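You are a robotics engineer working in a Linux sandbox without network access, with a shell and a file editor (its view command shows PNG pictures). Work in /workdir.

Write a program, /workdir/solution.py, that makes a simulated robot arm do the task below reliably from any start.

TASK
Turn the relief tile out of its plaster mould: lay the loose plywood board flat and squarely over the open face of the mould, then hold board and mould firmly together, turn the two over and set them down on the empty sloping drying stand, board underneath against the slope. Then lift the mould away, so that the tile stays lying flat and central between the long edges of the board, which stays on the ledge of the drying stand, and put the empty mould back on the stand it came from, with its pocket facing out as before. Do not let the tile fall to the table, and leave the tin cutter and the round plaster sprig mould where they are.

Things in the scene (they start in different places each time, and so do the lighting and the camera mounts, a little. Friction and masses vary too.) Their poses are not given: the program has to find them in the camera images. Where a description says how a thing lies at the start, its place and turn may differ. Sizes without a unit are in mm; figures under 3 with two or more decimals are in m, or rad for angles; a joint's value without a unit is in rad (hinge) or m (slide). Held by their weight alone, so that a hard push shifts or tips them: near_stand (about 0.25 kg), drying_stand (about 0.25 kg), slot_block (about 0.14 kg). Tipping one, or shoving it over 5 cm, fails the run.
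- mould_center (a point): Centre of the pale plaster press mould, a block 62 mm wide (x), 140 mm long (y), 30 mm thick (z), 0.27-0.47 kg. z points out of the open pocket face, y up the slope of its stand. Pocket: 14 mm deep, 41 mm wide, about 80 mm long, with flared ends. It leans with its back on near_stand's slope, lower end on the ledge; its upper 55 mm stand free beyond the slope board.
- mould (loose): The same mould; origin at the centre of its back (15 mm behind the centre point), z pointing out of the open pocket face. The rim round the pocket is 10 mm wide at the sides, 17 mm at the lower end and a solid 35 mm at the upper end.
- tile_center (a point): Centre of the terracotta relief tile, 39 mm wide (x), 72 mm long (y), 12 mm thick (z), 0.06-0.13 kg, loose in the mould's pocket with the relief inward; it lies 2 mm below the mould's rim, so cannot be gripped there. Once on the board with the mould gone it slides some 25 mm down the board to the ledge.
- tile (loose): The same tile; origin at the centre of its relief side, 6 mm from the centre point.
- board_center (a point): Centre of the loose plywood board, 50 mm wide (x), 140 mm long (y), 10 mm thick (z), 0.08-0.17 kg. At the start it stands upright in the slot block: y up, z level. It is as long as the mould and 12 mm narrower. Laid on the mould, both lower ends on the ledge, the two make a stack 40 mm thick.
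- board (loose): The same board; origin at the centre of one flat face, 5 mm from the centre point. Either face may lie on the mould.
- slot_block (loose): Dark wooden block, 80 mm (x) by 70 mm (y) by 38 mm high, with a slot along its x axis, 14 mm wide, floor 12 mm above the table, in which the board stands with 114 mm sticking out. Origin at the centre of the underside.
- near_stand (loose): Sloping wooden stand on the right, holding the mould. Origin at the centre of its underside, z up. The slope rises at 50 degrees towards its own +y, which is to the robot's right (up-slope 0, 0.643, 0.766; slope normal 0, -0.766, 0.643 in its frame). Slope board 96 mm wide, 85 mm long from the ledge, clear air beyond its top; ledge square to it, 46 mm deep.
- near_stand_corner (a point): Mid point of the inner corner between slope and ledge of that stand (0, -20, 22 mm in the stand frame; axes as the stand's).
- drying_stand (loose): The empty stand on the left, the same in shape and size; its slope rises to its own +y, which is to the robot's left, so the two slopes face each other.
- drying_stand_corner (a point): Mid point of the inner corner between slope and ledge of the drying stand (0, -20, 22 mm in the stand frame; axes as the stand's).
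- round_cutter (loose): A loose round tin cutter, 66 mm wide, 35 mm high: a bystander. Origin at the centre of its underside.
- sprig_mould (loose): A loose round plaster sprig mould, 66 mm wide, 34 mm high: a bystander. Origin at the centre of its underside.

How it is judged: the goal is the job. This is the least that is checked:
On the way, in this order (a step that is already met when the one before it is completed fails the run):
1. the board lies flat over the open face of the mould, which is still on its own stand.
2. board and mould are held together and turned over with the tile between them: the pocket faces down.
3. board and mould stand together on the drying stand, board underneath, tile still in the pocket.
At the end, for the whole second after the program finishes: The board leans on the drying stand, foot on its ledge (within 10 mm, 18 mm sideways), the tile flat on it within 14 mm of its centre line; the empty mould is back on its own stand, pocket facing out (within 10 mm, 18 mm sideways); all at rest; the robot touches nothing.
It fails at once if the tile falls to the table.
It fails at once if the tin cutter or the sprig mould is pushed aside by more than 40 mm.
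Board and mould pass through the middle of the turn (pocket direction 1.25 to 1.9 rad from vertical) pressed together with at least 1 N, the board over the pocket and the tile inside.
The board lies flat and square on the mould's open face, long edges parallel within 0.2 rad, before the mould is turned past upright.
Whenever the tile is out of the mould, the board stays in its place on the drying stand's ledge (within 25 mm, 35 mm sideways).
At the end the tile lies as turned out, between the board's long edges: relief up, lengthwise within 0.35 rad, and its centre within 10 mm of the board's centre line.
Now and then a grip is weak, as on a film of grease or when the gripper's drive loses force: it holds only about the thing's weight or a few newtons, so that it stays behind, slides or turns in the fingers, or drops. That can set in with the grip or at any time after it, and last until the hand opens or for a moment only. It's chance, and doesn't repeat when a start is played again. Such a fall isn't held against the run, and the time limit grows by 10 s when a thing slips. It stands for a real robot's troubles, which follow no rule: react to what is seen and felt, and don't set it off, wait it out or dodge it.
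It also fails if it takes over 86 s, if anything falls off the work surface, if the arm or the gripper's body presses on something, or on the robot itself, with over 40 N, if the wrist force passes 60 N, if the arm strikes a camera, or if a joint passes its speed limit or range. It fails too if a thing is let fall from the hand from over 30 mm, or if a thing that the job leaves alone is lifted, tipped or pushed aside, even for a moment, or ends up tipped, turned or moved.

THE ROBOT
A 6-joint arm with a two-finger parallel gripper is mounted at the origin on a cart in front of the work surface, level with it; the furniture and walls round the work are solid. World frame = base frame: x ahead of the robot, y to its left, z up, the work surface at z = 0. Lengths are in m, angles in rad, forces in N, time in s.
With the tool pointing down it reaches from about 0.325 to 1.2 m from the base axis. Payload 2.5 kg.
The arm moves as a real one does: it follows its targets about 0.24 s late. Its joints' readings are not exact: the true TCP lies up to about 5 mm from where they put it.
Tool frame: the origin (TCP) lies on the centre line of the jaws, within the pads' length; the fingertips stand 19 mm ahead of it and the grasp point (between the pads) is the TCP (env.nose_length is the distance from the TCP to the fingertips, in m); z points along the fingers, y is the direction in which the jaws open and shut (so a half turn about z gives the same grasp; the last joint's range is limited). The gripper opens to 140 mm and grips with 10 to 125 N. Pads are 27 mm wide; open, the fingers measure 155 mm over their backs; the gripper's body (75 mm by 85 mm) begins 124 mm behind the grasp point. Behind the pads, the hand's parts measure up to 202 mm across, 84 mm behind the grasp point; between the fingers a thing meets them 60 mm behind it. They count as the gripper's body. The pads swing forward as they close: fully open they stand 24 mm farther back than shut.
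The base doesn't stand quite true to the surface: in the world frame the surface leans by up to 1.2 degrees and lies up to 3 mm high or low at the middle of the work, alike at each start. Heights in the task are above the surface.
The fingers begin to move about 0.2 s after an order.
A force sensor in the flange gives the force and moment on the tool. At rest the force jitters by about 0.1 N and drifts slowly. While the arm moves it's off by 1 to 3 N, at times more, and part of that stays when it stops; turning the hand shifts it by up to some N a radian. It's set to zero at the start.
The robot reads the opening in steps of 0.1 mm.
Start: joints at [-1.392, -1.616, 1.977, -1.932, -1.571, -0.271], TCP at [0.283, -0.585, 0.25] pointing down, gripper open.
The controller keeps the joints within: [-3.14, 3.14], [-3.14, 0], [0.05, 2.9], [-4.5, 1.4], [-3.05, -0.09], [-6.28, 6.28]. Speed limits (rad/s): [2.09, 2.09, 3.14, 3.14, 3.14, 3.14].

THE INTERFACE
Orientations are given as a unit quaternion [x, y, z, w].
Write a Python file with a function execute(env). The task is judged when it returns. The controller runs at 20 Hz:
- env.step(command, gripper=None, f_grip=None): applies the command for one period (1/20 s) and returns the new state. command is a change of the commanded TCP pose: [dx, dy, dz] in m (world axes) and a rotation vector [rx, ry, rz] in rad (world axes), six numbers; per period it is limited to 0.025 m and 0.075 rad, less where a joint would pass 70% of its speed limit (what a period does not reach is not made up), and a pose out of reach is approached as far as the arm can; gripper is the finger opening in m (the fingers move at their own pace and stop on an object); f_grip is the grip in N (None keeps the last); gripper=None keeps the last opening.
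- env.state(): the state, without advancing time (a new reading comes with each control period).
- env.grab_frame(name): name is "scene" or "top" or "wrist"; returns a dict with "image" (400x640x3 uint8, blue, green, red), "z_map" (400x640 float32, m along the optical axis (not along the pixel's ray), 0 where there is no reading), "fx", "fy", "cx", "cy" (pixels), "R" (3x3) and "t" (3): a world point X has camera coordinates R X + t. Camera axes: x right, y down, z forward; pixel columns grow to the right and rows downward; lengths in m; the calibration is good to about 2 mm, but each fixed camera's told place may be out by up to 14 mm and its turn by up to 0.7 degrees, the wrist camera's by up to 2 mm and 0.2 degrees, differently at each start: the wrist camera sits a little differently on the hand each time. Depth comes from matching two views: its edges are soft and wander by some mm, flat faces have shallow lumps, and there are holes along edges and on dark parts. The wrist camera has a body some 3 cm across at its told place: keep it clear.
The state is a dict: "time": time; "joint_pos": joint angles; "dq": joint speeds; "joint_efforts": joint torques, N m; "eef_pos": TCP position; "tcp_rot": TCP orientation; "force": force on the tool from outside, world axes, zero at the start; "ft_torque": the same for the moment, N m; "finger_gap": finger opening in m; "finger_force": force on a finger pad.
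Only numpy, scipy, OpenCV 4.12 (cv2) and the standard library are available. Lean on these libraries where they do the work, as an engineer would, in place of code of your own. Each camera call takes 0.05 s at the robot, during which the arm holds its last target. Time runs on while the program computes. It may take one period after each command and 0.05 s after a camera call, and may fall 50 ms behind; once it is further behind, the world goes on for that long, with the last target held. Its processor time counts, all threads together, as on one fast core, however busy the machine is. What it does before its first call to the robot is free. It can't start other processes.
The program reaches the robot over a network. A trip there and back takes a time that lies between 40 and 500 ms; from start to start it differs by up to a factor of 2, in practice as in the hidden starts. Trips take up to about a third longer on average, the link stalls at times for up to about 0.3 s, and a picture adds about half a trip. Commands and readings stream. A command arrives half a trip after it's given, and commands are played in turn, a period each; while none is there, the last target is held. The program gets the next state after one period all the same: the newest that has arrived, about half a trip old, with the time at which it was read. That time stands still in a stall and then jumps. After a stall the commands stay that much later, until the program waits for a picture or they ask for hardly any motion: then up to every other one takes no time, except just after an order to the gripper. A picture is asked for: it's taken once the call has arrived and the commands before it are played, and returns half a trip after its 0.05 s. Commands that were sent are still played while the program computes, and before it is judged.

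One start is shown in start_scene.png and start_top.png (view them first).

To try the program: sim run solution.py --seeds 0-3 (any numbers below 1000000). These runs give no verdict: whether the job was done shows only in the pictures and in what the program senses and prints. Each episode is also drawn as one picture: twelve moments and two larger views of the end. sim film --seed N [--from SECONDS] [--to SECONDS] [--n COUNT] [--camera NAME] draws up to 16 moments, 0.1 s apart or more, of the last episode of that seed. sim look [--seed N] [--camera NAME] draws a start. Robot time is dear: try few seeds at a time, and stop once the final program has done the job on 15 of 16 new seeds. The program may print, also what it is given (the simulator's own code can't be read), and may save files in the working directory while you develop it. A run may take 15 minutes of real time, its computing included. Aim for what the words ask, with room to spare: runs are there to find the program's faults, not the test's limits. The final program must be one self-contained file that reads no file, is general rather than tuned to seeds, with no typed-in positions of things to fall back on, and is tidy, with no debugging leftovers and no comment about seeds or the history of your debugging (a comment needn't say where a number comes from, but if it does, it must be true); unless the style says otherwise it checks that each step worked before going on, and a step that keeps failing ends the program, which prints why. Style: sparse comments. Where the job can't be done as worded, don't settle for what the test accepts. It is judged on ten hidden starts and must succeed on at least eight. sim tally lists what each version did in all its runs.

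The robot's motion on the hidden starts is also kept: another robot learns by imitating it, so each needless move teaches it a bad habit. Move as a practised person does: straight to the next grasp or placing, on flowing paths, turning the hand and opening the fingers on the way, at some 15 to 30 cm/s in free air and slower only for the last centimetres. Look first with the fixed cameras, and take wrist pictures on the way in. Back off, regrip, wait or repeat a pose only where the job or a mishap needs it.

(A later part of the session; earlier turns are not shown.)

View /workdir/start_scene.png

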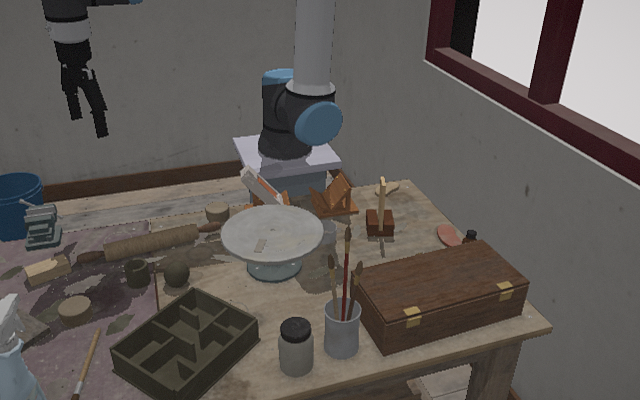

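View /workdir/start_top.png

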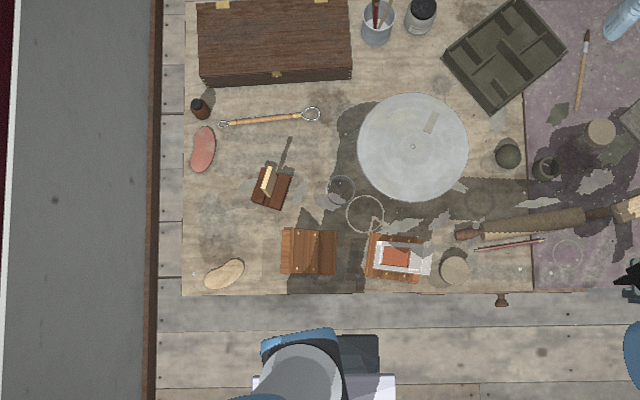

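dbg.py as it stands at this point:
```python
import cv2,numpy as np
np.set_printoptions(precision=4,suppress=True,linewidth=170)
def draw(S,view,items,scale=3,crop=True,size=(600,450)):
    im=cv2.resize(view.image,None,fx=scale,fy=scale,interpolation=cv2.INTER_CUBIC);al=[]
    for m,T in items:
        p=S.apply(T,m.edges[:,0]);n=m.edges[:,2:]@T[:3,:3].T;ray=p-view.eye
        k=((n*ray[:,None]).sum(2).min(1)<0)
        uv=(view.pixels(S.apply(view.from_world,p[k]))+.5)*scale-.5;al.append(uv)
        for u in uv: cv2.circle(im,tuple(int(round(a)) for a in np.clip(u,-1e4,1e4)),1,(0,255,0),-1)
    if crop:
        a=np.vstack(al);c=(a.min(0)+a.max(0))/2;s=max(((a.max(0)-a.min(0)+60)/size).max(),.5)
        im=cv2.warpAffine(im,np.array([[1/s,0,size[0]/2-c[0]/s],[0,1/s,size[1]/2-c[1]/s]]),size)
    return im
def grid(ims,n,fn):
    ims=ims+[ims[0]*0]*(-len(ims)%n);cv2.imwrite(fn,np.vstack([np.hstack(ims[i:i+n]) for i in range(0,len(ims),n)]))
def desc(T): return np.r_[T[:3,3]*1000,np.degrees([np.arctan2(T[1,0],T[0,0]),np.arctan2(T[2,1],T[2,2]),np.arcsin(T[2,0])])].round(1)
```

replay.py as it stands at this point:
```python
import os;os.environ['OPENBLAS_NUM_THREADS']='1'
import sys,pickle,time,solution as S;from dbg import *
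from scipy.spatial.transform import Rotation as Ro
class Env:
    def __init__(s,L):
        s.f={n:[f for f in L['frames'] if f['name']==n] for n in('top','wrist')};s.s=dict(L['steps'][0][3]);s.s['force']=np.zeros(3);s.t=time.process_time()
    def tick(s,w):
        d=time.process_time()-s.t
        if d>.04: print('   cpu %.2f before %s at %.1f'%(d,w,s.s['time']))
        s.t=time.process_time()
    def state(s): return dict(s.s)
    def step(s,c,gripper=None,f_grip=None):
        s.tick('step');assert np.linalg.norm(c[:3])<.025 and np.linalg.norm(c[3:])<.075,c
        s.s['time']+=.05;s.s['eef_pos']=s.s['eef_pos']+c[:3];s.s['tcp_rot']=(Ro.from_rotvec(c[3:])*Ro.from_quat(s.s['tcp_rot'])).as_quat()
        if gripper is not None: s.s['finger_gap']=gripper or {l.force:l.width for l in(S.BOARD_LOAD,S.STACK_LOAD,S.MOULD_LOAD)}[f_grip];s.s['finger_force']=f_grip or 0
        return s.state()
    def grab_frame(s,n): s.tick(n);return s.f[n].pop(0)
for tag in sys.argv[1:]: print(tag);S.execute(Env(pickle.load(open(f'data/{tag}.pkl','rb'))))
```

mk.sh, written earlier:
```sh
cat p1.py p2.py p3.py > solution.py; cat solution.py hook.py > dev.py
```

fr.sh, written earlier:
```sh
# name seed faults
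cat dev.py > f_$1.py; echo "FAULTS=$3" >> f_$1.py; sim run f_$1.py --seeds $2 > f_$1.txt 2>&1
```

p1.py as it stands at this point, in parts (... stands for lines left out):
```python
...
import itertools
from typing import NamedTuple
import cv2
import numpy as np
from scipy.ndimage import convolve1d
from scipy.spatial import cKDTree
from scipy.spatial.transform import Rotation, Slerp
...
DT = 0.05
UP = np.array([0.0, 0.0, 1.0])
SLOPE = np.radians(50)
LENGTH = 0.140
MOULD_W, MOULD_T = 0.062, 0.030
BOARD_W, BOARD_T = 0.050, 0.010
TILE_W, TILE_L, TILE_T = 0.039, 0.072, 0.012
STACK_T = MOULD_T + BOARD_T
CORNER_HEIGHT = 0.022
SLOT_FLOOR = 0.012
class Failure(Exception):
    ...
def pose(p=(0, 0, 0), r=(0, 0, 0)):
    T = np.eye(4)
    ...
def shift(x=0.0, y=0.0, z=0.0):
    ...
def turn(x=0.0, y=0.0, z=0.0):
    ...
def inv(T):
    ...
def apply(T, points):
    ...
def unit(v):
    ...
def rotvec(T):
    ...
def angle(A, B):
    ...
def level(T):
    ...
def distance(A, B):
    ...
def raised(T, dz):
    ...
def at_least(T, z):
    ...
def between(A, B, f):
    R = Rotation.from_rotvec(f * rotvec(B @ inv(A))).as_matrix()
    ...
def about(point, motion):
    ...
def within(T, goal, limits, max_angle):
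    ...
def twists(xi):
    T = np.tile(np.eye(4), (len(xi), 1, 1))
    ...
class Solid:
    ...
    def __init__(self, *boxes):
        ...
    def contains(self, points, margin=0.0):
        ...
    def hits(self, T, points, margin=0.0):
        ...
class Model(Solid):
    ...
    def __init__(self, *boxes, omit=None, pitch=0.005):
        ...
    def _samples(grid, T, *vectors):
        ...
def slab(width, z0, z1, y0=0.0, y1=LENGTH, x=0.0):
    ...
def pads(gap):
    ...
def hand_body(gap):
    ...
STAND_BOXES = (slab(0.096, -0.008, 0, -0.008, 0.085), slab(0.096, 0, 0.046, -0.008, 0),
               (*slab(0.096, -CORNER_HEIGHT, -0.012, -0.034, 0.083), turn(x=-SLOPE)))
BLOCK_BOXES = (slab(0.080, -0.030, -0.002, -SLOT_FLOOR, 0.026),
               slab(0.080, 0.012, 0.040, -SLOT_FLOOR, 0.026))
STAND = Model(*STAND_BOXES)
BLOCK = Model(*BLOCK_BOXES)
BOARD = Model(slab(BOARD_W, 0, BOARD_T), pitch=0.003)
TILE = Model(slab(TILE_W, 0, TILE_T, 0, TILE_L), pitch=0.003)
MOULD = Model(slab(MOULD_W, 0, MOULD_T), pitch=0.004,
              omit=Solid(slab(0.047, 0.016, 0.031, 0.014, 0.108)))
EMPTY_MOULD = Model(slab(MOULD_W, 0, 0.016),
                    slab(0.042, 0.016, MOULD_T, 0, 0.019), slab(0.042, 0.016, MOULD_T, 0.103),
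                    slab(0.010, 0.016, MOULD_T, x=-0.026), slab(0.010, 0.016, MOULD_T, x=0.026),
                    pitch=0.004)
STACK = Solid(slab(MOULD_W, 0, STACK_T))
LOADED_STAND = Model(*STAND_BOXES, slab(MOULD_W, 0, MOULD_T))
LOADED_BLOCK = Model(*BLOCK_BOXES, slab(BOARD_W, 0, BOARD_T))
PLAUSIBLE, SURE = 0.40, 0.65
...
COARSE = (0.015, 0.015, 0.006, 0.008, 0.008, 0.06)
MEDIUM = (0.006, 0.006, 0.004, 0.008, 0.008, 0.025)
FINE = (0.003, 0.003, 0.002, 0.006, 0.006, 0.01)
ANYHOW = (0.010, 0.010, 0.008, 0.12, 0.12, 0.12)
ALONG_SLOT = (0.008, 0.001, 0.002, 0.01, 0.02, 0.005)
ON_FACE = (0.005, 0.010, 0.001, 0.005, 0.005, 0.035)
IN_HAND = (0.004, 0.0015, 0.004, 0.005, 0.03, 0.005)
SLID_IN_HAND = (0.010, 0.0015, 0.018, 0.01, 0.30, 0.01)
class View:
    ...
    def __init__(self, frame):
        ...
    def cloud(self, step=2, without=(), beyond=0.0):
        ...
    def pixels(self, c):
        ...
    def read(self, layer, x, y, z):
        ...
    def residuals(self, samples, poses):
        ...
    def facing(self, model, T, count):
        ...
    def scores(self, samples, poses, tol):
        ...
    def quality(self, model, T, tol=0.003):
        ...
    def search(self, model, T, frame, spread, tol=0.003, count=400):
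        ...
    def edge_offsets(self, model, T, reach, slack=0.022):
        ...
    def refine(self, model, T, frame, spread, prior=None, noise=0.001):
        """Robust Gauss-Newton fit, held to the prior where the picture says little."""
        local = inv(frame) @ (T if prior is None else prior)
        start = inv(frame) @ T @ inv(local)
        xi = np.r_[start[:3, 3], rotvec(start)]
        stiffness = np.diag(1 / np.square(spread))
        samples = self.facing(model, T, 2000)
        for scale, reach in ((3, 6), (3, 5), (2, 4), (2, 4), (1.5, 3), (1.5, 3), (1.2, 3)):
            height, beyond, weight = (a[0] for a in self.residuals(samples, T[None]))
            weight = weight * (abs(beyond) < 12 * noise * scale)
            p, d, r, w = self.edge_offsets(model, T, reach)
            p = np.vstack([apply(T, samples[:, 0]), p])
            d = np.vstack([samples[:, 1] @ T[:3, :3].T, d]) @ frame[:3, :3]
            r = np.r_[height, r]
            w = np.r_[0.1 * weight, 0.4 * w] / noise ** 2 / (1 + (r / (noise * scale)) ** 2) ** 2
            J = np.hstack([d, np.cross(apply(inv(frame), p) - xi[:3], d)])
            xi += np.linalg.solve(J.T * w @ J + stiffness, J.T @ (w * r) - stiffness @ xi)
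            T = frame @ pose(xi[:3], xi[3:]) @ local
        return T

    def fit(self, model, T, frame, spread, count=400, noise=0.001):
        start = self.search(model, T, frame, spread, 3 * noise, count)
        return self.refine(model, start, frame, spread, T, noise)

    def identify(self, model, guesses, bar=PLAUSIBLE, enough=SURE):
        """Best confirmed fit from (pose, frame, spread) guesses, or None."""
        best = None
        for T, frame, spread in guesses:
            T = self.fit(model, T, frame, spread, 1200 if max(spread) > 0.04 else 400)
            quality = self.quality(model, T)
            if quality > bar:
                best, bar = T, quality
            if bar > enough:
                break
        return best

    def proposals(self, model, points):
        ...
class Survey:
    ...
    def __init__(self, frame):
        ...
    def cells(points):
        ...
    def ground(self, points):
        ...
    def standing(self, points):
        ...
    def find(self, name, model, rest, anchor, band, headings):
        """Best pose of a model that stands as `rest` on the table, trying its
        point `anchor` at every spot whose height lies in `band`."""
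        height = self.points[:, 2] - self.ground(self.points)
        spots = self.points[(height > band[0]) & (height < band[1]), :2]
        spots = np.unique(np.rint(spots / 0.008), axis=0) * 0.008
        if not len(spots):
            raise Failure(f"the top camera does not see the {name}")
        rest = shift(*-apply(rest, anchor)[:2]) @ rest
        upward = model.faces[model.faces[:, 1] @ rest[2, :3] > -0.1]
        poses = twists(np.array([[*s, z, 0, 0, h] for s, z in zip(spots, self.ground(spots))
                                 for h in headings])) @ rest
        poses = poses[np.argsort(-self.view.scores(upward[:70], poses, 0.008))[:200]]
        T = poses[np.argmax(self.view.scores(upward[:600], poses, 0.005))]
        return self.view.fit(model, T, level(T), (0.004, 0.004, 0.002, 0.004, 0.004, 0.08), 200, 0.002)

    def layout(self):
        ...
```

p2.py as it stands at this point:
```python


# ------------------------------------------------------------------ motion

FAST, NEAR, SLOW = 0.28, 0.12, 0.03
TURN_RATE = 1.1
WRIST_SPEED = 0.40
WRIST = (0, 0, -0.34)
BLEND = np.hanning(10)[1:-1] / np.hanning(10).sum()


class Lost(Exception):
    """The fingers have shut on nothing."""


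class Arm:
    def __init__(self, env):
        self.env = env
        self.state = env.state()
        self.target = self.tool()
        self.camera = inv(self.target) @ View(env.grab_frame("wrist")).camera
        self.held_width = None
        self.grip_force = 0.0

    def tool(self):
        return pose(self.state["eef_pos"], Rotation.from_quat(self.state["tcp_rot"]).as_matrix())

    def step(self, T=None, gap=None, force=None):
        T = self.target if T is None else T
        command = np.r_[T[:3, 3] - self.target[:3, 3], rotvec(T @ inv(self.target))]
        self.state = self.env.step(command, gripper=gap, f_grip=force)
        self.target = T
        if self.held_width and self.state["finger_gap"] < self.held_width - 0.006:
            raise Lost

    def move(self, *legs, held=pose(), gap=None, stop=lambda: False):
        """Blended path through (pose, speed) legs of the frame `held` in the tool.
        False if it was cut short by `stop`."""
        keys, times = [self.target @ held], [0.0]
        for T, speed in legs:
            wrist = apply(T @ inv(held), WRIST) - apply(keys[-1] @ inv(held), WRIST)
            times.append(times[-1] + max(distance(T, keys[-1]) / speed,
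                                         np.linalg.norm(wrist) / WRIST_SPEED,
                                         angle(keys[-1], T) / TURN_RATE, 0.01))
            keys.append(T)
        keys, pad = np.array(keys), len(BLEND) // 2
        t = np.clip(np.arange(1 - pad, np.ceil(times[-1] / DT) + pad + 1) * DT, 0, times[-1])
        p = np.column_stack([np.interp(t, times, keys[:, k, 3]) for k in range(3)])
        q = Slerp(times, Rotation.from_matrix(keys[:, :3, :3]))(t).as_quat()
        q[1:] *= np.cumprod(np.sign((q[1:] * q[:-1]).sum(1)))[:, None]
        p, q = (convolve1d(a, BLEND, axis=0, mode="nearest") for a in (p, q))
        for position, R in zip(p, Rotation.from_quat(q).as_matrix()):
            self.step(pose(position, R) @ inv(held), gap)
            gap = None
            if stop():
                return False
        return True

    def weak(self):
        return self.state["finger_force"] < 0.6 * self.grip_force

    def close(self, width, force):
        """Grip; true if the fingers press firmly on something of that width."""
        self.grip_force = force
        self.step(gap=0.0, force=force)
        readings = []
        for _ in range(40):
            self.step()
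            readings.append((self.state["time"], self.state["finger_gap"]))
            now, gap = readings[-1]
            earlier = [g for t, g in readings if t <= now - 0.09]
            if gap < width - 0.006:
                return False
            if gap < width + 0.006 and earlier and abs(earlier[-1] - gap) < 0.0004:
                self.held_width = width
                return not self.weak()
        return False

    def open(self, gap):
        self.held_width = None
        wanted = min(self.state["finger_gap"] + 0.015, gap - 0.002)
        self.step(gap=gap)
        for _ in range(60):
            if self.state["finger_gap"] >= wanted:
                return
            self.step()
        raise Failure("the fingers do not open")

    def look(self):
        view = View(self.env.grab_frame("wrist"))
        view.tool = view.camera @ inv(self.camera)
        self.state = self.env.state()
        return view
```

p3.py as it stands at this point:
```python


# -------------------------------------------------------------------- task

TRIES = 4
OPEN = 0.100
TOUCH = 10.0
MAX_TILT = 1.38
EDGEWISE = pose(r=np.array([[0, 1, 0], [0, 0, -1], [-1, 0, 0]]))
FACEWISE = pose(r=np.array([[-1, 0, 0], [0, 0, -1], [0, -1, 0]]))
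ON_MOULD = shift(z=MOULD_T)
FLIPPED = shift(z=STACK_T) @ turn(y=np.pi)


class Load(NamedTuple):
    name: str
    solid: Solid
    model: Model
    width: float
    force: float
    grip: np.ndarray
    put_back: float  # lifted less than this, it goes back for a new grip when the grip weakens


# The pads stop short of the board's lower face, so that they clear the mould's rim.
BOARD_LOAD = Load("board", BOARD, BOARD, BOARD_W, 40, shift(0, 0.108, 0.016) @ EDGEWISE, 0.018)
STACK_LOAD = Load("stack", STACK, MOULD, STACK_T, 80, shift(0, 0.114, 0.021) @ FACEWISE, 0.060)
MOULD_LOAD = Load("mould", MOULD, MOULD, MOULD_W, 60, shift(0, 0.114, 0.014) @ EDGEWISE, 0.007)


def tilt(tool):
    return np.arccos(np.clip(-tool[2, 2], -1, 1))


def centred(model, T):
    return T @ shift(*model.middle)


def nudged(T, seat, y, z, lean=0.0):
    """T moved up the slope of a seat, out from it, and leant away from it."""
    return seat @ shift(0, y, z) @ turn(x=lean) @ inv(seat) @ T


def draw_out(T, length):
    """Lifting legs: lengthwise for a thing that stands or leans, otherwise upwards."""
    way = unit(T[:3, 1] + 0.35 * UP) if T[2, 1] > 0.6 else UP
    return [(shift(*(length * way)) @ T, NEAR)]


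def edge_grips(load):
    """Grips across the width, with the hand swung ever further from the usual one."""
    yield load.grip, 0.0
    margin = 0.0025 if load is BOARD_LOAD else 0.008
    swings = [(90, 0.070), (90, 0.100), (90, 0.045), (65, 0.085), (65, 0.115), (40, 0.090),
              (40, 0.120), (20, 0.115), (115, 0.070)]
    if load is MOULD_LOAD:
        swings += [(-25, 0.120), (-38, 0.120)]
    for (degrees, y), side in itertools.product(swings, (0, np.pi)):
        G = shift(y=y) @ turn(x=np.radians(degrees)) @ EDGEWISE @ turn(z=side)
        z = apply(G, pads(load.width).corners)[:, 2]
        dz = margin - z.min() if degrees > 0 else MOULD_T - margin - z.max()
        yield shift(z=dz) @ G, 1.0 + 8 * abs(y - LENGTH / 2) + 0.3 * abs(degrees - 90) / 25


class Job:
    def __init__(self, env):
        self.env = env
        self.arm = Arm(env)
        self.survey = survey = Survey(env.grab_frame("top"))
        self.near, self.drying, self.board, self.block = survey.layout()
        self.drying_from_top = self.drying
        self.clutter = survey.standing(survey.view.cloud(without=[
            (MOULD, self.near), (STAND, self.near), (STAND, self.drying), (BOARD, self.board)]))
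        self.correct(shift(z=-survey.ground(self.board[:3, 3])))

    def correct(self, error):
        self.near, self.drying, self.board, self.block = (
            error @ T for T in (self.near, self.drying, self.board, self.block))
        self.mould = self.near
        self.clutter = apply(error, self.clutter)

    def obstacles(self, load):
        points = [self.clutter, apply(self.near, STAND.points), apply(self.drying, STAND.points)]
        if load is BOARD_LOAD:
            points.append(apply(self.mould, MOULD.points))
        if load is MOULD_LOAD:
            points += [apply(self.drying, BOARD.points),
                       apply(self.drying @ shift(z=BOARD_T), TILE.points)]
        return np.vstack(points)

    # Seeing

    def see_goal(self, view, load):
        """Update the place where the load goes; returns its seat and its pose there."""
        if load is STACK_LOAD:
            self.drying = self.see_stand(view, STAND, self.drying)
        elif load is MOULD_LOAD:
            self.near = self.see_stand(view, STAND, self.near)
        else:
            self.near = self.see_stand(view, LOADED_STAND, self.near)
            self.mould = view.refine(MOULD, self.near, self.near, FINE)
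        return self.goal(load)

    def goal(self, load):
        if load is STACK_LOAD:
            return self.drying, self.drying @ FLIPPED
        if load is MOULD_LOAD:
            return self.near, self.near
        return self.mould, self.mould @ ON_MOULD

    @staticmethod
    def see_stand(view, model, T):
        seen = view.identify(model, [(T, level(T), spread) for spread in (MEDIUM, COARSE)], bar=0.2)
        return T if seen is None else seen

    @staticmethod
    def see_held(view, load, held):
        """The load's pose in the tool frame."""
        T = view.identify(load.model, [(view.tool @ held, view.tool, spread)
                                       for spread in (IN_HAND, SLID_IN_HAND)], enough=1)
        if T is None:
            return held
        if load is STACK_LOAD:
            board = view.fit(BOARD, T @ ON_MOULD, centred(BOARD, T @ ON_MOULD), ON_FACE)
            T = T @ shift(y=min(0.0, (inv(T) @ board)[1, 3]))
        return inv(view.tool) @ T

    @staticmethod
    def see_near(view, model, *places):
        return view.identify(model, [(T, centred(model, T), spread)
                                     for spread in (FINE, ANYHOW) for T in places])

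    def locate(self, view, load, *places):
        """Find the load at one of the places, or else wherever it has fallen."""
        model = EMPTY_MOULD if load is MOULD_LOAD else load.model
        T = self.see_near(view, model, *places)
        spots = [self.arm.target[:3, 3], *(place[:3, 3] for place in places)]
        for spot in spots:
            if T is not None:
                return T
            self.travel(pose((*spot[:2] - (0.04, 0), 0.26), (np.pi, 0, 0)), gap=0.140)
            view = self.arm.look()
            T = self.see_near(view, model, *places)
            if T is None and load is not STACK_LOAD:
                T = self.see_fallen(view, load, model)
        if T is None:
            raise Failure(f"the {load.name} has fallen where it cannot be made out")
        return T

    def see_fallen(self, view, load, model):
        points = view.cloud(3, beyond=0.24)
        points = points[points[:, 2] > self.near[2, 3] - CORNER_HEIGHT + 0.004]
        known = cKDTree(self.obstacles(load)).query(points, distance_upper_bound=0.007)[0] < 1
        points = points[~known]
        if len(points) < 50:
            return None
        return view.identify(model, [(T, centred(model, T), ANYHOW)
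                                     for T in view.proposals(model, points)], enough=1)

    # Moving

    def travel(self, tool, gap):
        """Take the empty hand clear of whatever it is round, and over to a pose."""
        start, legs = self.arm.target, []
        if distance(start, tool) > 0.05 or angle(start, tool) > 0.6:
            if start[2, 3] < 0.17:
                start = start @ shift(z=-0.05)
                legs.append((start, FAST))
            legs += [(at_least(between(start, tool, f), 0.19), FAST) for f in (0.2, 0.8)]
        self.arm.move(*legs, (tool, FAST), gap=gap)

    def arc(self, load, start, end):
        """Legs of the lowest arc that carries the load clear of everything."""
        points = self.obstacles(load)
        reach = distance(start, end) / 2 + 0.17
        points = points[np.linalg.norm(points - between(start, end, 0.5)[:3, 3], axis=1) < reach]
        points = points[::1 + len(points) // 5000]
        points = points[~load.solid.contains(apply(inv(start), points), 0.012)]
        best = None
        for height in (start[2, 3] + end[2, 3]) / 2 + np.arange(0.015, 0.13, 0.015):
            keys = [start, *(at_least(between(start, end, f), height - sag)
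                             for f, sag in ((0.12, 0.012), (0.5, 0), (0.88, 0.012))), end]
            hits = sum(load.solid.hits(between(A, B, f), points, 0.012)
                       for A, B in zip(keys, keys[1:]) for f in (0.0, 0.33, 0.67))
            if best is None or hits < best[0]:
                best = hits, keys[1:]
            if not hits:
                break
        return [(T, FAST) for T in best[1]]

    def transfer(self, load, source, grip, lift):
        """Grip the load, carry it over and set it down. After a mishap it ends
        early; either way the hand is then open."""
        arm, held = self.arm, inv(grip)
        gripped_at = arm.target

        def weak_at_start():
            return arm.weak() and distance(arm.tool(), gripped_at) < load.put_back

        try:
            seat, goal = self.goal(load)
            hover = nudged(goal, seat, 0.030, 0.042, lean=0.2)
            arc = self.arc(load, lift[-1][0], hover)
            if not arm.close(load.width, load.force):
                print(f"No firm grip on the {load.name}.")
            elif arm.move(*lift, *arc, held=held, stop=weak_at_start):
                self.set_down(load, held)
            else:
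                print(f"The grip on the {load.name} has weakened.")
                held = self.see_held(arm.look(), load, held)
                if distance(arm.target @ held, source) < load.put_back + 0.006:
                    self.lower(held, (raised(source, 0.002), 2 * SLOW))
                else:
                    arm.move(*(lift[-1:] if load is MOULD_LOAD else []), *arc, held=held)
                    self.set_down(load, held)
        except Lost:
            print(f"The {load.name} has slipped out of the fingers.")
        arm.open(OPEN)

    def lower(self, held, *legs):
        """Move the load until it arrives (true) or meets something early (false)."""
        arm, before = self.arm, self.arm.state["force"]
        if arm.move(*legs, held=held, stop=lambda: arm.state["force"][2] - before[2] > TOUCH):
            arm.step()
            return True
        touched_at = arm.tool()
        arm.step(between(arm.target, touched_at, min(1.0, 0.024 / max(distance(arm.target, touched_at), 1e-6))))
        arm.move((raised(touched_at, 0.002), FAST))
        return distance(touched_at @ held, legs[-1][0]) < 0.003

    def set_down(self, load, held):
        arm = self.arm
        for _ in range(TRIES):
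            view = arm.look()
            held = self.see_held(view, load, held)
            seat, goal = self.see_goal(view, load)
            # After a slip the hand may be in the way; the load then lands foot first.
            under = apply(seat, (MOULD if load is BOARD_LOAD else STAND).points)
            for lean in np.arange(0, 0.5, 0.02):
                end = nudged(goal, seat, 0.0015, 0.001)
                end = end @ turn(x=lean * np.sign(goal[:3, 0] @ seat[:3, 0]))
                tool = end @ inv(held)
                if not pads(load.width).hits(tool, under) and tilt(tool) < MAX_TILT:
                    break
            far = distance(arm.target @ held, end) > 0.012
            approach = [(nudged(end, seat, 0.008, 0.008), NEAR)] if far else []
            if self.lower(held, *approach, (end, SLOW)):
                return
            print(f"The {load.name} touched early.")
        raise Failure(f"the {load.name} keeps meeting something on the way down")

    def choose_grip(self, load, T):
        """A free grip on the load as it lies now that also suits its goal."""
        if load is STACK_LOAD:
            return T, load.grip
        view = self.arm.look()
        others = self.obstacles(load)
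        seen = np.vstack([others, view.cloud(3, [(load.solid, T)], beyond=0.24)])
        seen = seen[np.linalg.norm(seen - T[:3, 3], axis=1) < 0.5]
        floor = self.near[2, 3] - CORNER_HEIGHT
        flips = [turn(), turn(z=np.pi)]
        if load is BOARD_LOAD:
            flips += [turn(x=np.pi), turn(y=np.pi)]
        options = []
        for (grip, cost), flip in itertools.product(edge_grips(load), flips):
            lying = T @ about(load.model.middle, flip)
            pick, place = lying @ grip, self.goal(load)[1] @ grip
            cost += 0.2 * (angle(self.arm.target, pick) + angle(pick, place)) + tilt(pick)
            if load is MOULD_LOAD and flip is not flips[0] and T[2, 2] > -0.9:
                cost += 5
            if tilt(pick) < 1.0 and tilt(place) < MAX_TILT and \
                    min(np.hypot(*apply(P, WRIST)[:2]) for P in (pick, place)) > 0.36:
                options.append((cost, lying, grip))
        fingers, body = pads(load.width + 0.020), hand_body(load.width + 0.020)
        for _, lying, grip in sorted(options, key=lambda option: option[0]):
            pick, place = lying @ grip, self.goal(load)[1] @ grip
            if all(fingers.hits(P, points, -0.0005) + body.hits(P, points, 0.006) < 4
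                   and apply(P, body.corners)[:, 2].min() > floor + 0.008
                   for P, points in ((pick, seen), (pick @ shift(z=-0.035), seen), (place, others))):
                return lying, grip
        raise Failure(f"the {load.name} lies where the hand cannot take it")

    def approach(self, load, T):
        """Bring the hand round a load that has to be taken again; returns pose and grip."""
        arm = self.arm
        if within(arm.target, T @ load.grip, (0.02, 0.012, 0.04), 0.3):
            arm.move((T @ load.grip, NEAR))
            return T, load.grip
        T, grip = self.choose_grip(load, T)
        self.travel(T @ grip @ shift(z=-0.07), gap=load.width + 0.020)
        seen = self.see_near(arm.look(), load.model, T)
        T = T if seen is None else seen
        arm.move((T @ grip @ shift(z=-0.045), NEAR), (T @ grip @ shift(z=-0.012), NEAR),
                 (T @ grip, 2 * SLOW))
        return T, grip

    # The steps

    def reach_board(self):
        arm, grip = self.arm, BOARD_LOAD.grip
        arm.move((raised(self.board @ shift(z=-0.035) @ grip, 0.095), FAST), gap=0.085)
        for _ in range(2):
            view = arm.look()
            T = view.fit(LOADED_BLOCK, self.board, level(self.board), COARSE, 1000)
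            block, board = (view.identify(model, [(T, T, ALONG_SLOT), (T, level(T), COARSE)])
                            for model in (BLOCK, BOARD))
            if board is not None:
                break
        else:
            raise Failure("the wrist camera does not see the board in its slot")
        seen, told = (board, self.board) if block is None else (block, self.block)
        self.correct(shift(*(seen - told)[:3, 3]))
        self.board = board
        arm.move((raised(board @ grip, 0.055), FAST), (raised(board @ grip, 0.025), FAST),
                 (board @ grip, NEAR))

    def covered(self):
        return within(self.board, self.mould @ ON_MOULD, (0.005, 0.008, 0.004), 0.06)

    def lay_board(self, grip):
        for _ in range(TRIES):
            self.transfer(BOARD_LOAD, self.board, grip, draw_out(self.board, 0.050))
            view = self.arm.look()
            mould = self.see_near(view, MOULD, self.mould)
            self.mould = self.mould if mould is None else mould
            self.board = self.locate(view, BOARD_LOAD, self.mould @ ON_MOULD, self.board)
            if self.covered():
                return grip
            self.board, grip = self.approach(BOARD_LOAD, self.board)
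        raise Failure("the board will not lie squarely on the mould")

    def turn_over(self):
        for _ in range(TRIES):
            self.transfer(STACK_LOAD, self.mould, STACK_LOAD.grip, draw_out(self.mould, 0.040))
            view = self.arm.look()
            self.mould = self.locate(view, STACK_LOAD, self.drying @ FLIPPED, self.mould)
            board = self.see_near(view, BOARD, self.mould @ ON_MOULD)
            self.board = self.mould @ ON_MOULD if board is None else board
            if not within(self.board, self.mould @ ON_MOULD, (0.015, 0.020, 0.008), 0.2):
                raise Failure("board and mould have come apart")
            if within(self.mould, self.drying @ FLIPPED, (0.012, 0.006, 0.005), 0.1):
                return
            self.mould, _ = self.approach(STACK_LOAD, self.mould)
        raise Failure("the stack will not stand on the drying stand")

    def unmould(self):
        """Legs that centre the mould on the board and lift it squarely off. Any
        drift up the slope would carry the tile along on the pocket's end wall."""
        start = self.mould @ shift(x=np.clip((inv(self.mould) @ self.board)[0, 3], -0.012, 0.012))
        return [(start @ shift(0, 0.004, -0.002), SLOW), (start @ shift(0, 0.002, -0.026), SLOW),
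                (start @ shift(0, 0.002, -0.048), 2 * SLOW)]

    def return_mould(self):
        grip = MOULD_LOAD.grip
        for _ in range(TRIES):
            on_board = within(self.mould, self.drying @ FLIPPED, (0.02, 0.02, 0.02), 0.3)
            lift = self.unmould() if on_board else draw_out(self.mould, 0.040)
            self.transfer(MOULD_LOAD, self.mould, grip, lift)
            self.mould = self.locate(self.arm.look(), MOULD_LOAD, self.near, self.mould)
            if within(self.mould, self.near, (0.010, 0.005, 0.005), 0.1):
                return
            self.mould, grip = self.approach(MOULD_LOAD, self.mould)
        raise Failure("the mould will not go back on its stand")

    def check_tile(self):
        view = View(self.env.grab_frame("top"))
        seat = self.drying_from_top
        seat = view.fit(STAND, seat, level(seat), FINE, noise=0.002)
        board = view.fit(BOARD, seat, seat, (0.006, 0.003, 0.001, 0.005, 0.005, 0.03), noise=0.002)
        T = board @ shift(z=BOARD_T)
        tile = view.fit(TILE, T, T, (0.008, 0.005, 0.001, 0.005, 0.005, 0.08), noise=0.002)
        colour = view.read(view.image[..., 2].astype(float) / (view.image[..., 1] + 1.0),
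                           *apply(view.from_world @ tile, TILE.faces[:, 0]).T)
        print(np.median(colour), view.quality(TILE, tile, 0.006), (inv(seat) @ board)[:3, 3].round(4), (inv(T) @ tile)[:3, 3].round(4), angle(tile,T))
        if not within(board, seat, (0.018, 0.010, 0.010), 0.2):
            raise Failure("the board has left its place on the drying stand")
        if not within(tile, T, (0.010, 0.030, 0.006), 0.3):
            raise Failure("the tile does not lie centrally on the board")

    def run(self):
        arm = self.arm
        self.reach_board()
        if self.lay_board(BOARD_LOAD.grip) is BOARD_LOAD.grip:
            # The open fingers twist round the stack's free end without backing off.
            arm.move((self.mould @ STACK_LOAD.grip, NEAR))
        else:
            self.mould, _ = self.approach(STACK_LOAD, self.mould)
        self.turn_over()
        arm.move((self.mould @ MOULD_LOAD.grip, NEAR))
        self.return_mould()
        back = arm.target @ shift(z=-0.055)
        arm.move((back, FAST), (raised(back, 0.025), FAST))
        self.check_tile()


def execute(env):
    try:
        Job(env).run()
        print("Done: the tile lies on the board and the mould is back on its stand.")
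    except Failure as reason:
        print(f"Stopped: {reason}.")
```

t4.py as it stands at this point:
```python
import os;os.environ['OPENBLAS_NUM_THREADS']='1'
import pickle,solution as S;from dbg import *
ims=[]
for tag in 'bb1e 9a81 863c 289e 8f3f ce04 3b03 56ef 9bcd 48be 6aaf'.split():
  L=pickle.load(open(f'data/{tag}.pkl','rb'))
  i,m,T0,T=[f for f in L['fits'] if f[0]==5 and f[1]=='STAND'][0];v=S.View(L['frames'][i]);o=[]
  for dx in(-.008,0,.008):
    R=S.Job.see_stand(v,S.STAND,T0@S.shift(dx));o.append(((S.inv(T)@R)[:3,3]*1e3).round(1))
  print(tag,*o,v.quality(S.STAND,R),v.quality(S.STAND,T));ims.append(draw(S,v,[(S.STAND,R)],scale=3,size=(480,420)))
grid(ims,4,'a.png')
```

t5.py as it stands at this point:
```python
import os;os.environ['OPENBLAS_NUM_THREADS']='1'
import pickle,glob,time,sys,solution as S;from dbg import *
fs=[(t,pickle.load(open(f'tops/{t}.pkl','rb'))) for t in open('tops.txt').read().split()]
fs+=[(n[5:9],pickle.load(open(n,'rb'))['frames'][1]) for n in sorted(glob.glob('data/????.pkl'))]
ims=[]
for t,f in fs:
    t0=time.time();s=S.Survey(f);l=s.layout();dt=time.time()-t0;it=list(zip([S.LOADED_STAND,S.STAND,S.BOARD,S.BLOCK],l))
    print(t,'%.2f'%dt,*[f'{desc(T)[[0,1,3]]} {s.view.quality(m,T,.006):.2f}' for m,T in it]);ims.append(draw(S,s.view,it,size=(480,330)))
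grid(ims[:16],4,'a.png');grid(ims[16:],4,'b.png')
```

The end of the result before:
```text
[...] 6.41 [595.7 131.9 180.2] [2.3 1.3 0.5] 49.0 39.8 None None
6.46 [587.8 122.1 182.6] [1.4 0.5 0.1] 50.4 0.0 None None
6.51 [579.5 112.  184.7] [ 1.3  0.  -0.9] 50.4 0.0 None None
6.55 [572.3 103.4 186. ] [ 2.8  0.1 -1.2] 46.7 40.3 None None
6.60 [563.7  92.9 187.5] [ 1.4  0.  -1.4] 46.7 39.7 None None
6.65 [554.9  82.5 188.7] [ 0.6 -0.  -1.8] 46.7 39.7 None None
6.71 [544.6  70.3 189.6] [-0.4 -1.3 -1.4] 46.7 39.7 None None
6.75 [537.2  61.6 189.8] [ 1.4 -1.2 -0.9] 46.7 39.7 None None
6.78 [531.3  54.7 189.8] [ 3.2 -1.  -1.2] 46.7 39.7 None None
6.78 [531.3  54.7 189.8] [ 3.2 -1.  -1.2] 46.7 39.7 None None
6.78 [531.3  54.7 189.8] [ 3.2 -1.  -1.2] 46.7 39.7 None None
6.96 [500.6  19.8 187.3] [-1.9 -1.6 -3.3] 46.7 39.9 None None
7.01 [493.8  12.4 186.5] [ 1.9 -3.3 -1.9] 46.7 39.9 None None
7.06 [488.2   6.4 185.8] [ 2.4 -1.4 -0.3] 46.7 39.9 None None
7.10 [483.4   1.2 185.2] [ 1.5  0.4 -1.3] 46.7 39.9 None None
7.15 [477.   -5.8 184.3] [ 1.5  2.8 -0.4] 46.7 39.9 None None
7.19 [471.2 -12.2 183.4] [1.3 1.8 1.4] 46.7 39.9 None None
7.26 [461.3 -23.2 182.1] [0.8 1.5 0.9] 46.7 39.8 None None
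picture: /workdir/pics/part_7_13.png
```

```bash
cd /workdir; cp data/da81.pkl knock.pkl; cat > t6.py <<'E'
import os;os.environ['OPENBLAS_NUM_THREADS']='1'
import pickle,solution as S;from dbg import *
L=pickle.load(open('knock.pkl','rb'));v=S.View(L['frames'][5]);F=[f for f in L['fits'] if f[0]==5 and f[1]=='STAND'];T0=F[0][2]
ims=[]
sm=v.facing(S.STAND,T0,250)
for T in [T0,F[0][3],F[1][3]]+[v.fit(S.STAND,T0,S.level(T0),sp,3000) for sp in[(.02,.02,.003,.005,.005,.15)]*1]:
    print(desc(T),v.quality(S.STAND,T),[v.scores(sm,T[None],t) for t in(.009,.003)]);ims.append(draw(S,v,[(S.STAND,T)],size=(480,420)))
grid(ims,4,'a.png')
E
python3 t6.py
```

View /workdir/a.png

```text
[453.9  57.8  15.4 -11.5  50.    0. ] 0.007362717474010629 [array([0.0381], dtype=float32), array([-0.2498], dtype=float32)]
[442.8  83.4  11.  -12.3  49.9   0.3] 0.09678218324305647 [array([0.1692], dtype=float32), array([-0.0737], dtype=float32)]
[406.2  91.1  10.4 -11.6  50.    0.2] 0.034894894745390294 [array([0.13], dtype=float32), array([-0.0247], dtype=float32)]
[398.2  87.2  10.7 -34.5  50.    0.1] 0.03335256910324097 [array([0.1109], dtype=float32), array([0.0149], dtype=float32)]
```

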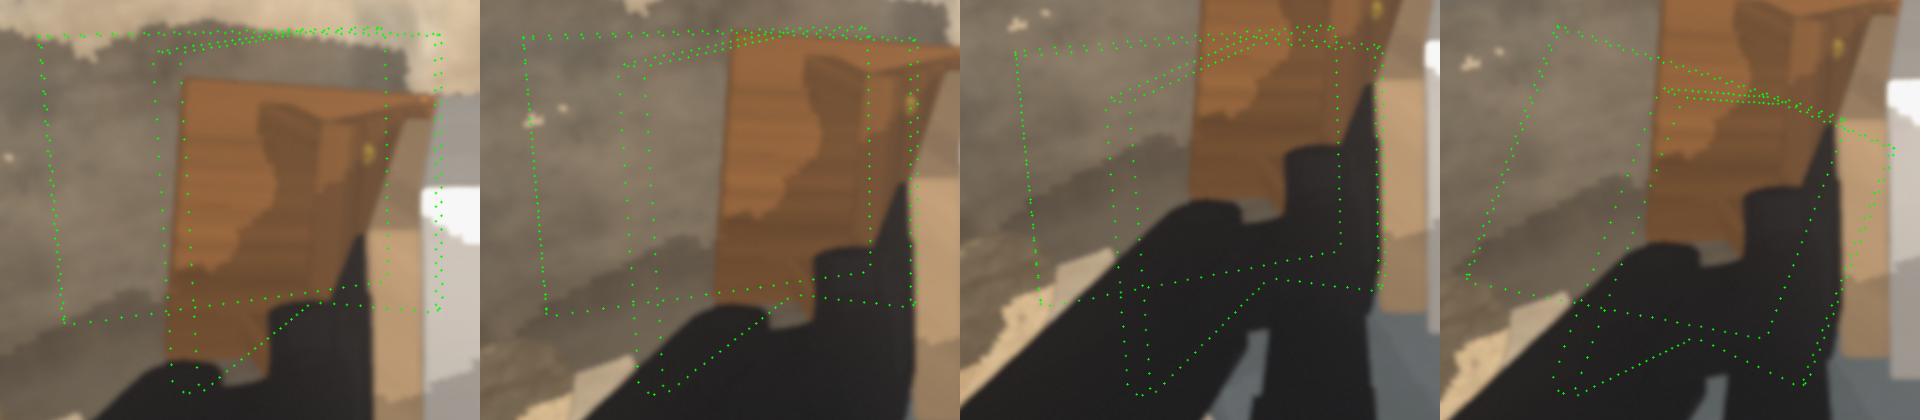

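```bash
cd /workdir; python3 - <<'E'
def rep(s,a,b):
    assert a in s,a
    return s.replace(a,b)
s=open('p1.py').read()
s=rep(s,"bar=PLAUSIBLE, enough=SURE):\n        \"\"\"Best confirmed fit from (pose, frame, spread) guesses, or None.\"\"\"",
"bar=PLAUSIBLE, enough=SURE, outside=()):\n        \"\"\"Best confirmed fit from (pose, frame, spread) guesses, or None.\n        It may not lie within any of the (solid, pose) pairs in `outside`.\"\"\"")
s=rep(s,'''            if quality > bar:
''','''            points = apply(T, model.points[::10])
            sunk = sum(solid.hits(at, points, -0.002) for solid, at in outside) / len(points)
            if quality > bar and sunk < 0.12:
''')
s=rep(s,"FINE = (","SHOVED = (0.020, 0.020, 0.002, 0.004, 0.004, 0.10)\nFINE = (")
s=rep(s,'''        return self.view.fit(model, T, level(T), (0.004, 0.004, 0.002, 0.004, 0.004, 0.08), 200, 0.002)
''','''        T = self.view.fit(model, T, level(T), (0.004, 0.004, 0.002, 0.004, 0.004, 0.08), 200, 0.002)
        if self.view.quality(model, T, 0.006) < 0.15:
            raise Failure(f"the top camera does not see the {name}")
        self.points = self.points[~model.contains(apply(inv(T), self.points), 0.020)]
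        return T
''')
open('p1.py','w').write(s)

s=open('p2.py').read()
s=rep(s,"gap=None, stop=lambda: False):","gap=None, force=None, stop=lambda: False):")
s=rep(s,'''        False if it was cut short by `stop`."""''','''        The opening `gap` is ordered at its start, the grip `force` for its last
        leg. False if it was cut short by `stop`."""''')
s=rep(s,'''        for position, R in zip(p, Rotation.from_quat(q).as_matrix()):
            self.step(pose(position, R) @ inv(held), gap)
''','''        for now, position, R in zip(t, p, Rotation.from_quat(q).as_matrix()):
            self.step(pose(position, R) @ inv(held), gap, force if now >= times[-2] else None)
''')
open('p2.py','w').write(s)

s=open('p3.py').read()
s=rep(s,"OPEN = 0.100\nTOUCH = 10.0\n","OPEN = 0.096\nTOUCH = 10.0\nEASED_GRIP = 18.0\nSLIDE_ROOM = 0.028\n")
s=rep(s,'''def edge_grips(load):''','''def backed_off(tool, length):
    """The tool withdrawn as steeply as its fingers can slide past what is between them."""
    return shift(*(length * unit(UP - tool[2, 1] * tool[:3, 1]))) @ tool


def edge_grips(load):''')
a=s.index("    def see_goal");b=s.index("    def goal(")
s=s[:a]+'''    def see_goal(self, view, load):
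        """Update the place where the load goes; false if it is not confirmed."""
        T = self.drying if load is STACK_LOAD else self.near
        T = view.identify(LOADED_STAND if load is BOARD_LOAD else STAND,
                          [(T, level(T), spread) for spread in (MEDIUM, SHOVED, COARSE)],
                          bar=0.25, enough=0.45)
        if T is None:
            return False
        if load is STACK_LOAD:
            self.drying = T
        else:
            self.near = T
        if load is BOARD_LOAD:
            self.mould = view.fit(MOULD, T, T, FINE, 200)
        return True

'''+s[b:]
a=s.index("    @staticmethod\n    def see_stand");b=s.index("    @staticmethod\n    def see_held")
s=s[:a]+s[b:]
s=rep(s,'''    @staticmethod
    def see_near(view, model, *places):
        return view.identify(model, [(T, centred(model, T), spread)
                                     for spread in (FINE, ANYHOW) for T in places])
''','''    def see_near(self, view, model, *places, spreads=(FINE, ANYHOW), enough=SURE):
        solids = [(STAND, self.near), (STAND, self.drying)]
        if model is BOARD:
            solids.append((MOULD, self.mould))
        guesses = [(T, centred(model, T), spread) for spread in spreads for T in places]
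        return view.identify(model, guesses, enough=enough, outside=solids)
''')
s=rep(s,'''        return view.identify(model, [(T, centred(model, T), ANYHOW)
                                     for T in view.proposals(model, points)], enough=1)
''','''        return self.see_near(view, model, *view.proposals(model, points), spreads=[ANYHOW], enough=1)
''')
s=rep(s,"start = start @ shift(z=-0.05)","start = backed_off(start, 0.05)")
s=rep(s,'''        points = points[~load.solid.contains(apply(inv(start), points), 0.012)]
''','''        low, high, _ = load.solid.boxes[0]
        swept = Solid((low - 0.012 - (0, SLIDE_ROOM, 0), high + 0.012))
        for T in (start, end):
            points = points[~swept.contains(apply(inv(T), points), 0.004)]
''')
s=rep(s,"load.solid.hits(between(A, B, f), points, 0.012)","swept.hits(between(A, B, f), points)")
s=rep(s,'''            seat, goal = self.goal(load)
            hover = nudged(goal, seat, 0.030, 0.042, lean=0.2)
            arc = self.arc(load, lift[-1][0], hover)
''','''            arc = self.arc(load, lift[-1][0], self.hover(load))
''')
s=rep(s,'''    def transfer(self''','''    def hover(self, load):
        seat, goal = self.goal(load)
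        return nudged(goal, seat, 0.032, 0.042, lean=0.2)

    def transfer(self''')
a=s.index("    def lower(");b=s.index("    def choose_grip")
s=s[:a]+'''    def lower(self, held, *legs):
        """Move the load until it arrives (true) or meets something early (false).
        The grip is eased at the end, so that it gives way rather than presses."""
        arm, before = self.arm, self.arm.state["force"][2]
        if arm.move(*legs, held=held, force=EASED_GRIP,
                    stop=lambda: arm.state["force"][2] - before > TOUCH):
            arm.step()
            return True
        touched_at = arm.tool()
        while distance(arm.target, touched_at) > 1e-4:
            arm.step(between(arm.target, touched_at, min(1, 0.015 / distance(arm.target, touched_at))))
        return distance(touched_at @ held, legs[-1][0]) < 0.004

    def landing(self, load, held):
        """Where the load is let go: just over its goal, or foot first and leaning
        out if a slip has put the hand in the way."""
        seat, goal = self.goal(load)
        under = apply(seat, (MOULD if load is BOARD_LOAD else STAND).points)
        for lean in np.arange(0, 0.5, 0.02):
            end = nudged(goal, seat, 0.0015, 0.001) @ turn(x=lean * np.sign(goal[:3, 0] @ seat[:3, 0]))
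            tool = end @ inv(held)
            if not pads(load.width).hits(tool, under) and tilt(tool) < MAX_TILT:
                break
        return end

    def set_down(self, load, held):
        arm = self.arm
        for _ in range(TRIES):
            view = arm.look()
            held = self.see_held(view, load, held)
            if self.see_goal(view, load):
                end = self.landing(load, held)
                near_end = nudged(end, self.goal(load)[0], 0.008, 0.008)
                if self.lower(held, (near_end, NEAR), (end, SLOW)):
                    return
                print(f"The {load.name} touched early.")
                arm.step(force=load.force)
                arm.move((self.hover(load), NEAR), held=held)
            else:
                print("The stand is not where it was.")
                arm.move((nudged(arm.target, self.goal(load)[0], 0.0, 0.030), NEAR))
        raise Failure(f"the {load.name} cannot be set down on its stand")

'''+s[b:]
s=rep(s,"(pick @ shift(z=-0.035), seen)","(backed_off(pick, 0.035), seen)")
s=rep(s,'''        if within(arm.target, T @ load.grip, (0.02, 0.012, 0.04), 0.3):''','''        if within(arm.target, T @ load.grip, (0.06, 0.012, 0.05), 0.3):''')
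s=rep(s,"self.travel(T @ grip @ shift(z=-0.07), gap","self.travel(backed_off(T @ grip, 0.07), gap")
s=rep(s,'''        arm.move((T @ grip @ shift(z=-0.045), NEAR), (T @ grip @ shift(z=-0.012), NEAR),
                 (T @ grip, 2 * SLOW))''','''        arm.move((backed_off(T @ grip, 0.055), NEAR), (backed_off(T @ grip, 0.012), NEAR),
                 (T @ grip, 2 * SLOW))''')
s=rep(s,'''            # The open fingers twist round the stack's free end without backing off.
            arm.move((self.mould @ STACK_LOAD.grip, NEAR))
''','''            self.twist_to(self.mould @ STACK_LOAD.grip)
''')
s=rep(s,"        arm.move((self.mould @ MOULD_LOAD.grip, NEAR))\n","        self.twist_to(self.mould @ MOULD_LOAD.grip)\n")
s=rep(s,'''        back = arm.target @ shift(z=-0.055)
        arm.move((back, FAST), (raised(back, 0.025), FAST))
''','''        arm.move((backed_off(arm.target, 0.07), FAST))
''')
s=rep(s,'''    def arc(self''','''    def twist_to(self, tool):
        """Turn the open fingers round the stack's free end, centring them on it first."""
        centring = pose(tool[:3, 3], between(self.arm.target, tool, 0.25)[:3, :3])
        self.arm.move((centring, NEAR), (tool, NEAR))

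    def arc(self''')
open('p3.py','w').write(s)
E
sh mk.sh; python3 replay.py 6aaf 645b 2>&1| tail -22; python3 t5.py | sed -n 2p
cat > t4.py <<'E'
import os;os.environ['OPENBLAS_NUM_THREADS']='1'
import pickle,solution as S;from dbg import *
rng=np.random.default_rng(1)
for tag in 'bb1e 9a81 863c 289e 8f3f ce04 3b03 56ef 9bcd 48be 6aaf'.split():
  L=pickle.load(open(f'data/{tag}.pkl','rb'));o=[]
  for load,(i,m,T0,T) in zip([S.BOARD_LOAD,S.STACK_LOAD,S.MOULD_LOAD],[f for f in L['fits'] if f[0]>1 and f[1] in('STAND','LOADED_STAND') and L['frames'][f[0]]['name']=='wrist' ][:3]):
   v=S.View(L['frames'][i])
   for r in(.012,.025,.035):
    a=rng.uniform(0,6.28);j=S.Job.__new__(S.Job);F=S.level(T);j.near=j.drying=F@S.pose((r*np.cos(a),r*np.sin(a),rng.normal()*.002),(0,0,rng.normal()*r*3))@S.inv(F)@T
    ok=j.see_goal(v,load);R=j.drying if load is S.STACK_LOAD else j.near;o.append('%4.1f'%(S.distance(R,T)*1e3) if ok else '  - ')
   o.append('|')
  print(tag,*o)
E
python3 t4.py
```

```text
Traceback (most recent call last):
  File "/workdir/replay.py", line 18, in <module>
    for tag in sys.argv[1:]: print(tag);S.execute(Env(pickle.load(open(f'data/{tag}.pkl','rb'))))
                                        ~~~~~~~~~^^^^^^^^^^^^^^^^^^^^^^^^^^^^^^^^^^^^^^^^^^^^^^^^
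  File "/workdir/solution.py", line 971, in execute
    Job(env).run()
    ~~~~~~~~~~~~^^
  File "/workdir/solution.py", line 958, in run
    if self.lay_board(BOARD_LOAD.grip) is BOARD_LOAD.grip:
       ~~~~~~~~~~~~~~^^^^^^^^^^^^^^^^^
  File "/workdir/solution.py", line 901, in lay_board
    self.board = self.locate(view, BOARD_LOAD, self.mould @ ON_MOULD, self.board)
                 ~~~~~~~~~~~^^^^^^^^^^^^^^^^^^^^^^^^^^^^^^^^^^^^^^^^^^^^^^^^^^^^^
  File "/workdir/solution.py", line 697, in locate
    view = self.arm.look()
  File "/workdir/solution.py", line 543, in look
    view = View(self.env.grab_frame("wrist"))
                ~~~~~~~~~~~~~~~~~~~^^^^^^^^^
  File "/workdir/replay.py", line 17, in grab_frame
    def grab_frame(s,n): s.tick(n);return s.f[n].pop(0)
                                          ~~~~~~~~~~^^^
IndexError: pop from empty list
5ac9 0.13 [ 420.9  -48.4 -172.9] 0.69 [520.8 234.2   5.4] 0.72 [554.4  60.  170.7] 0.10 [553.1  59.6 170.8] 0.53
bb1e  0.2  0.2  0.3 |  2.7  2.6  3.3 |  0.1  3.8  0.2 |
9a81  0.1  0.0  0.2 |  3.4  3.8  2.8 |  0.2  0.1  0.2 |
863c  0.3  0.1  0.2 |  1.3  2.7  0.5 |  0.4  0.4  0.0 |
289e  0.2  0.0  0.2 |  3.3  3.0  2.9 |  8.0  0.3  0.4 |
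8f3f  0.1  0.1  0.1 |  0.8  1.1  1.3 |  0.3  0.8  0.3 |
ce04  0.1  0.2  0.2 |  2.0  4.5  4.0 |  0.1  0.5  5.4 |
3b03  0.1  0.3  0.1 |  0.4  1.1  0.5 |  0.2  3.1  0.1 |
56ef  0.2  0.2  0.4 |  2.4  0.7  4.3 |  0.2  0.3  0.2 |
9bcd  0.1  0.1  0.1 |  2.3  1.6  2.6 |  0.2  0.1  0.3 |
48be  0.1  0.1  0.1 |  2.2  2.2  2.3 |  0.3  0.3  0.2 |
6aaf  0.2  0.2  0.2 |  3.8  3.8  3.6 |  4.3  3.4  3.6 |
```

```bash
cd /workdir; sed -i 's/for scale, reach in ((3, 6), (3, 5), (2, 4)/for scale, reach in ((4, 8), (4, 7), (3, 6), (2, 4)/' p1.py; sed -i 's/bar=0.25, enough=0.45/bar=0.25, enough=0.55/' p3.py; sh mk.sh; sed -i 's/(.012,.025,.035)/(.002,.008,.025)/' t4.py; python3 t4.py; python3 t5.py | awk '{print $1,$NF}' | tr '\n' ' '; python3 replay.py 6aaf | tail -12
sh fr.sh a 11 "{(40,1):('gap',8,22,.0005),(80,1):('gap',8,20,.0005),(60,1):('gap',8,32,.0005)}" &
sh fr.sh b 12 "{(40,1):('gap',28,6,.004),(80,1):('deep',72,5,.007)}" &
sh fr.sh c 14 "{(80,1):('gap',30,1,.0005),(60,1):('gap',58,1,.0005)}" &
wait; cat f_[abc].txt
```

```text
bb1e  0.2  0.2  0.2 |  2.3  2.6  2.1 |  0.1  0.1  0.1 |
9a81  0.1  0.0  0.1 |  3.7  3.5  4.3 |  0.1  0.1  1.6 |
863c  0.3  0.2  0.2 |  2.1  2.1  1.8 |  0.5  0.6  0.3 |
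289e  0.1  0.1  0.2 |  3.3  3.6  3.6 |  0.1  0.1  0.1 |
8f3f  0.1  0.1  0.1 |  0.9  1.0  1.3 |  0.6  0.6  0.1 |
ce04  0.1  0.1  0.2 |  3.8  4.1  4.3 |  0.4  0.4  0.5 |
3b03  0.3  0.2  0.4 |  0.5  0.7  0.6 |  0.2  0.1  0.0 |
56ef  0.2  0.2  0.3 |  3.7  3.4  3.9 |  0.2  0.2  0.2 |
9bcd  0.1  0.0  0.1 |  2.9  3.0  0.6 |  0.2  0.1  0.2 |
48be  0.1  0.1  0.1 |  2.3  2.3  2.4 |  0.2  0.3  0.3 |
6aaf  0.2  0.1  0.2 |  2.3  3.7  3.5 |  3.8  3.5  3.7 |
6315 0.69 5ac9 0.54 939c 0.69 3b39 0.69 454b 0.61 97c2 0.66 cabe 0.65 7007 0.73 3ccb 0.70 33e3 0.69 975e 0.71 057f 0.56 ece9 0.60 8c79 0.56 5c27 0.76 3f0c 0.62 0372 0.66 289e 0.63 3b03 0.63 48be 0.61 56ef 0.68 645b 0.66 6aaf 0.62 863c 0.58 8f3f 0.63 9a81 0.62 9bcd 0.66 bb1e 0.62 ce04 0.64 da81 0.69 6aaf
   cpu 0.25 before step at 0.3
   cpu 0.18 before step at 3.3
   cpu 0.04 before step at 4.2
   cpu 0.25 before step at 6.4
   cpu 0.08 before step at 7.6
   cpu 0.23 before step at 12.1
   cpu 0.13 before step at 13.3
   cpu 0.19 before step at 18.6
1.6481481481481481 0.834743642077154 [ 0.0076 -0.0038  0.0015] [-0.0004  0.0023 -0.0017] 0.002926129141614815
Done: the tile lies on the board and the mould is back on its stand.
seed 11: ran (36.33 s, 0.33 s of it while the program computed)
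  peaks (forces smoothed over 0.04 s; joint_speed as a share of its limit): {'wrist_N': 12.18, 'joint_speed': 0.43}
  printed:
    inject 40 4.6167
    The board has slipped out of the fingers.
    inject 80 15.675
    inject 60 23.0917
    The mould has slipped out of the fingers.
    1.6875 0.913976001739502 [ 0.0019 -0.0045  0.0003] [-0.0013  0.0053  0.    ] 0.015032981521994612
    Done: the tile lies on the board and the mould is back on its stand.
    log 0372
seed 11 drawn, picture: /workdir/pics/film_47_11.png
1 run
seed 12: stopped at 14.21 s: the force at the wrist passed 60 N (14.21 s, 0.98 s of it while the program computed)
  peaks (forces smoothed over 0.04 s; joint_speed as a share of its limit): {'wrist_N': 62.56, 'joint_speed': 0.37}
  printed:
    inject 40 5.875
    The board has slipped out of the fingers.
    
           ~~~~~~~~~~~~~~^^^^^^^^^^^^^^^^^
      File "/workdir/f_b.py", line 897, in lay_board
        self.transfer(BOARD_LOAD, self.board, grip, draw_out(self.board, 0.050))
        ~~~~~~~~~~~~~^^^^^^^^^^^^^^^^^^^^^^^^^^^^^^^^^^^^^^^^^^^^^^^^^^^^^^^^^^^
      File "/workdir/f_b.py", line 768, in transfer
        if not arm.close(load.width, load.force):
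               ~~~~~~~~~^^^^^^^^^^^^^^^^^^^^^^^^
      File "/workdir/f_b.py", line 521, in close
        self.step()
        ~~~~~~~~~^^
      File "/workdir/f_b.py", line 483, in step
        self.state = self.env.step(command, gripper=gap, f_grip=force)
                     ~~~~~~~~~~~~~^^^^^^^^^^^^^^^^^^^^^^^^^^^^^^^^^^^^
      File "/workdir/f_b.py", line 986, in step
        r=env.step(c,gripper=gripper,f_grip=f_grip); log['steps'].append((c,gripper,f_grip,r)); return MASK(r)
    Over: ended
    
    log 645b
seed 12 drawn, picture: /workdir/pics/film_48_12.png
1 run
seed 14: ran (43.94 s, 0.99 s of it while the program computed)
  peaks (forces smoothed over 0.04 s; joint_speed as a share of its limit): {'wrist_N': 24.78, 'joint_speed': 0.43}
  printed:
    inject 80 11.5
    inject 60 20.25
    The mould has slipped out of the fingers.
    No firm grip on the mould.
    No firm grip on the mould.
    1.7211538461538463 0.7305905260145664 [ 0.0022 -0.0031  0.0014] [-0.0028  0.0025 -0.0015] 0.090377038379267
    Done: the tile lies on the board and the mould is back on its stand.
    log 2bed
seed 14 drawn, picture: /workdir/pics/film_49_14.png
1 run
```

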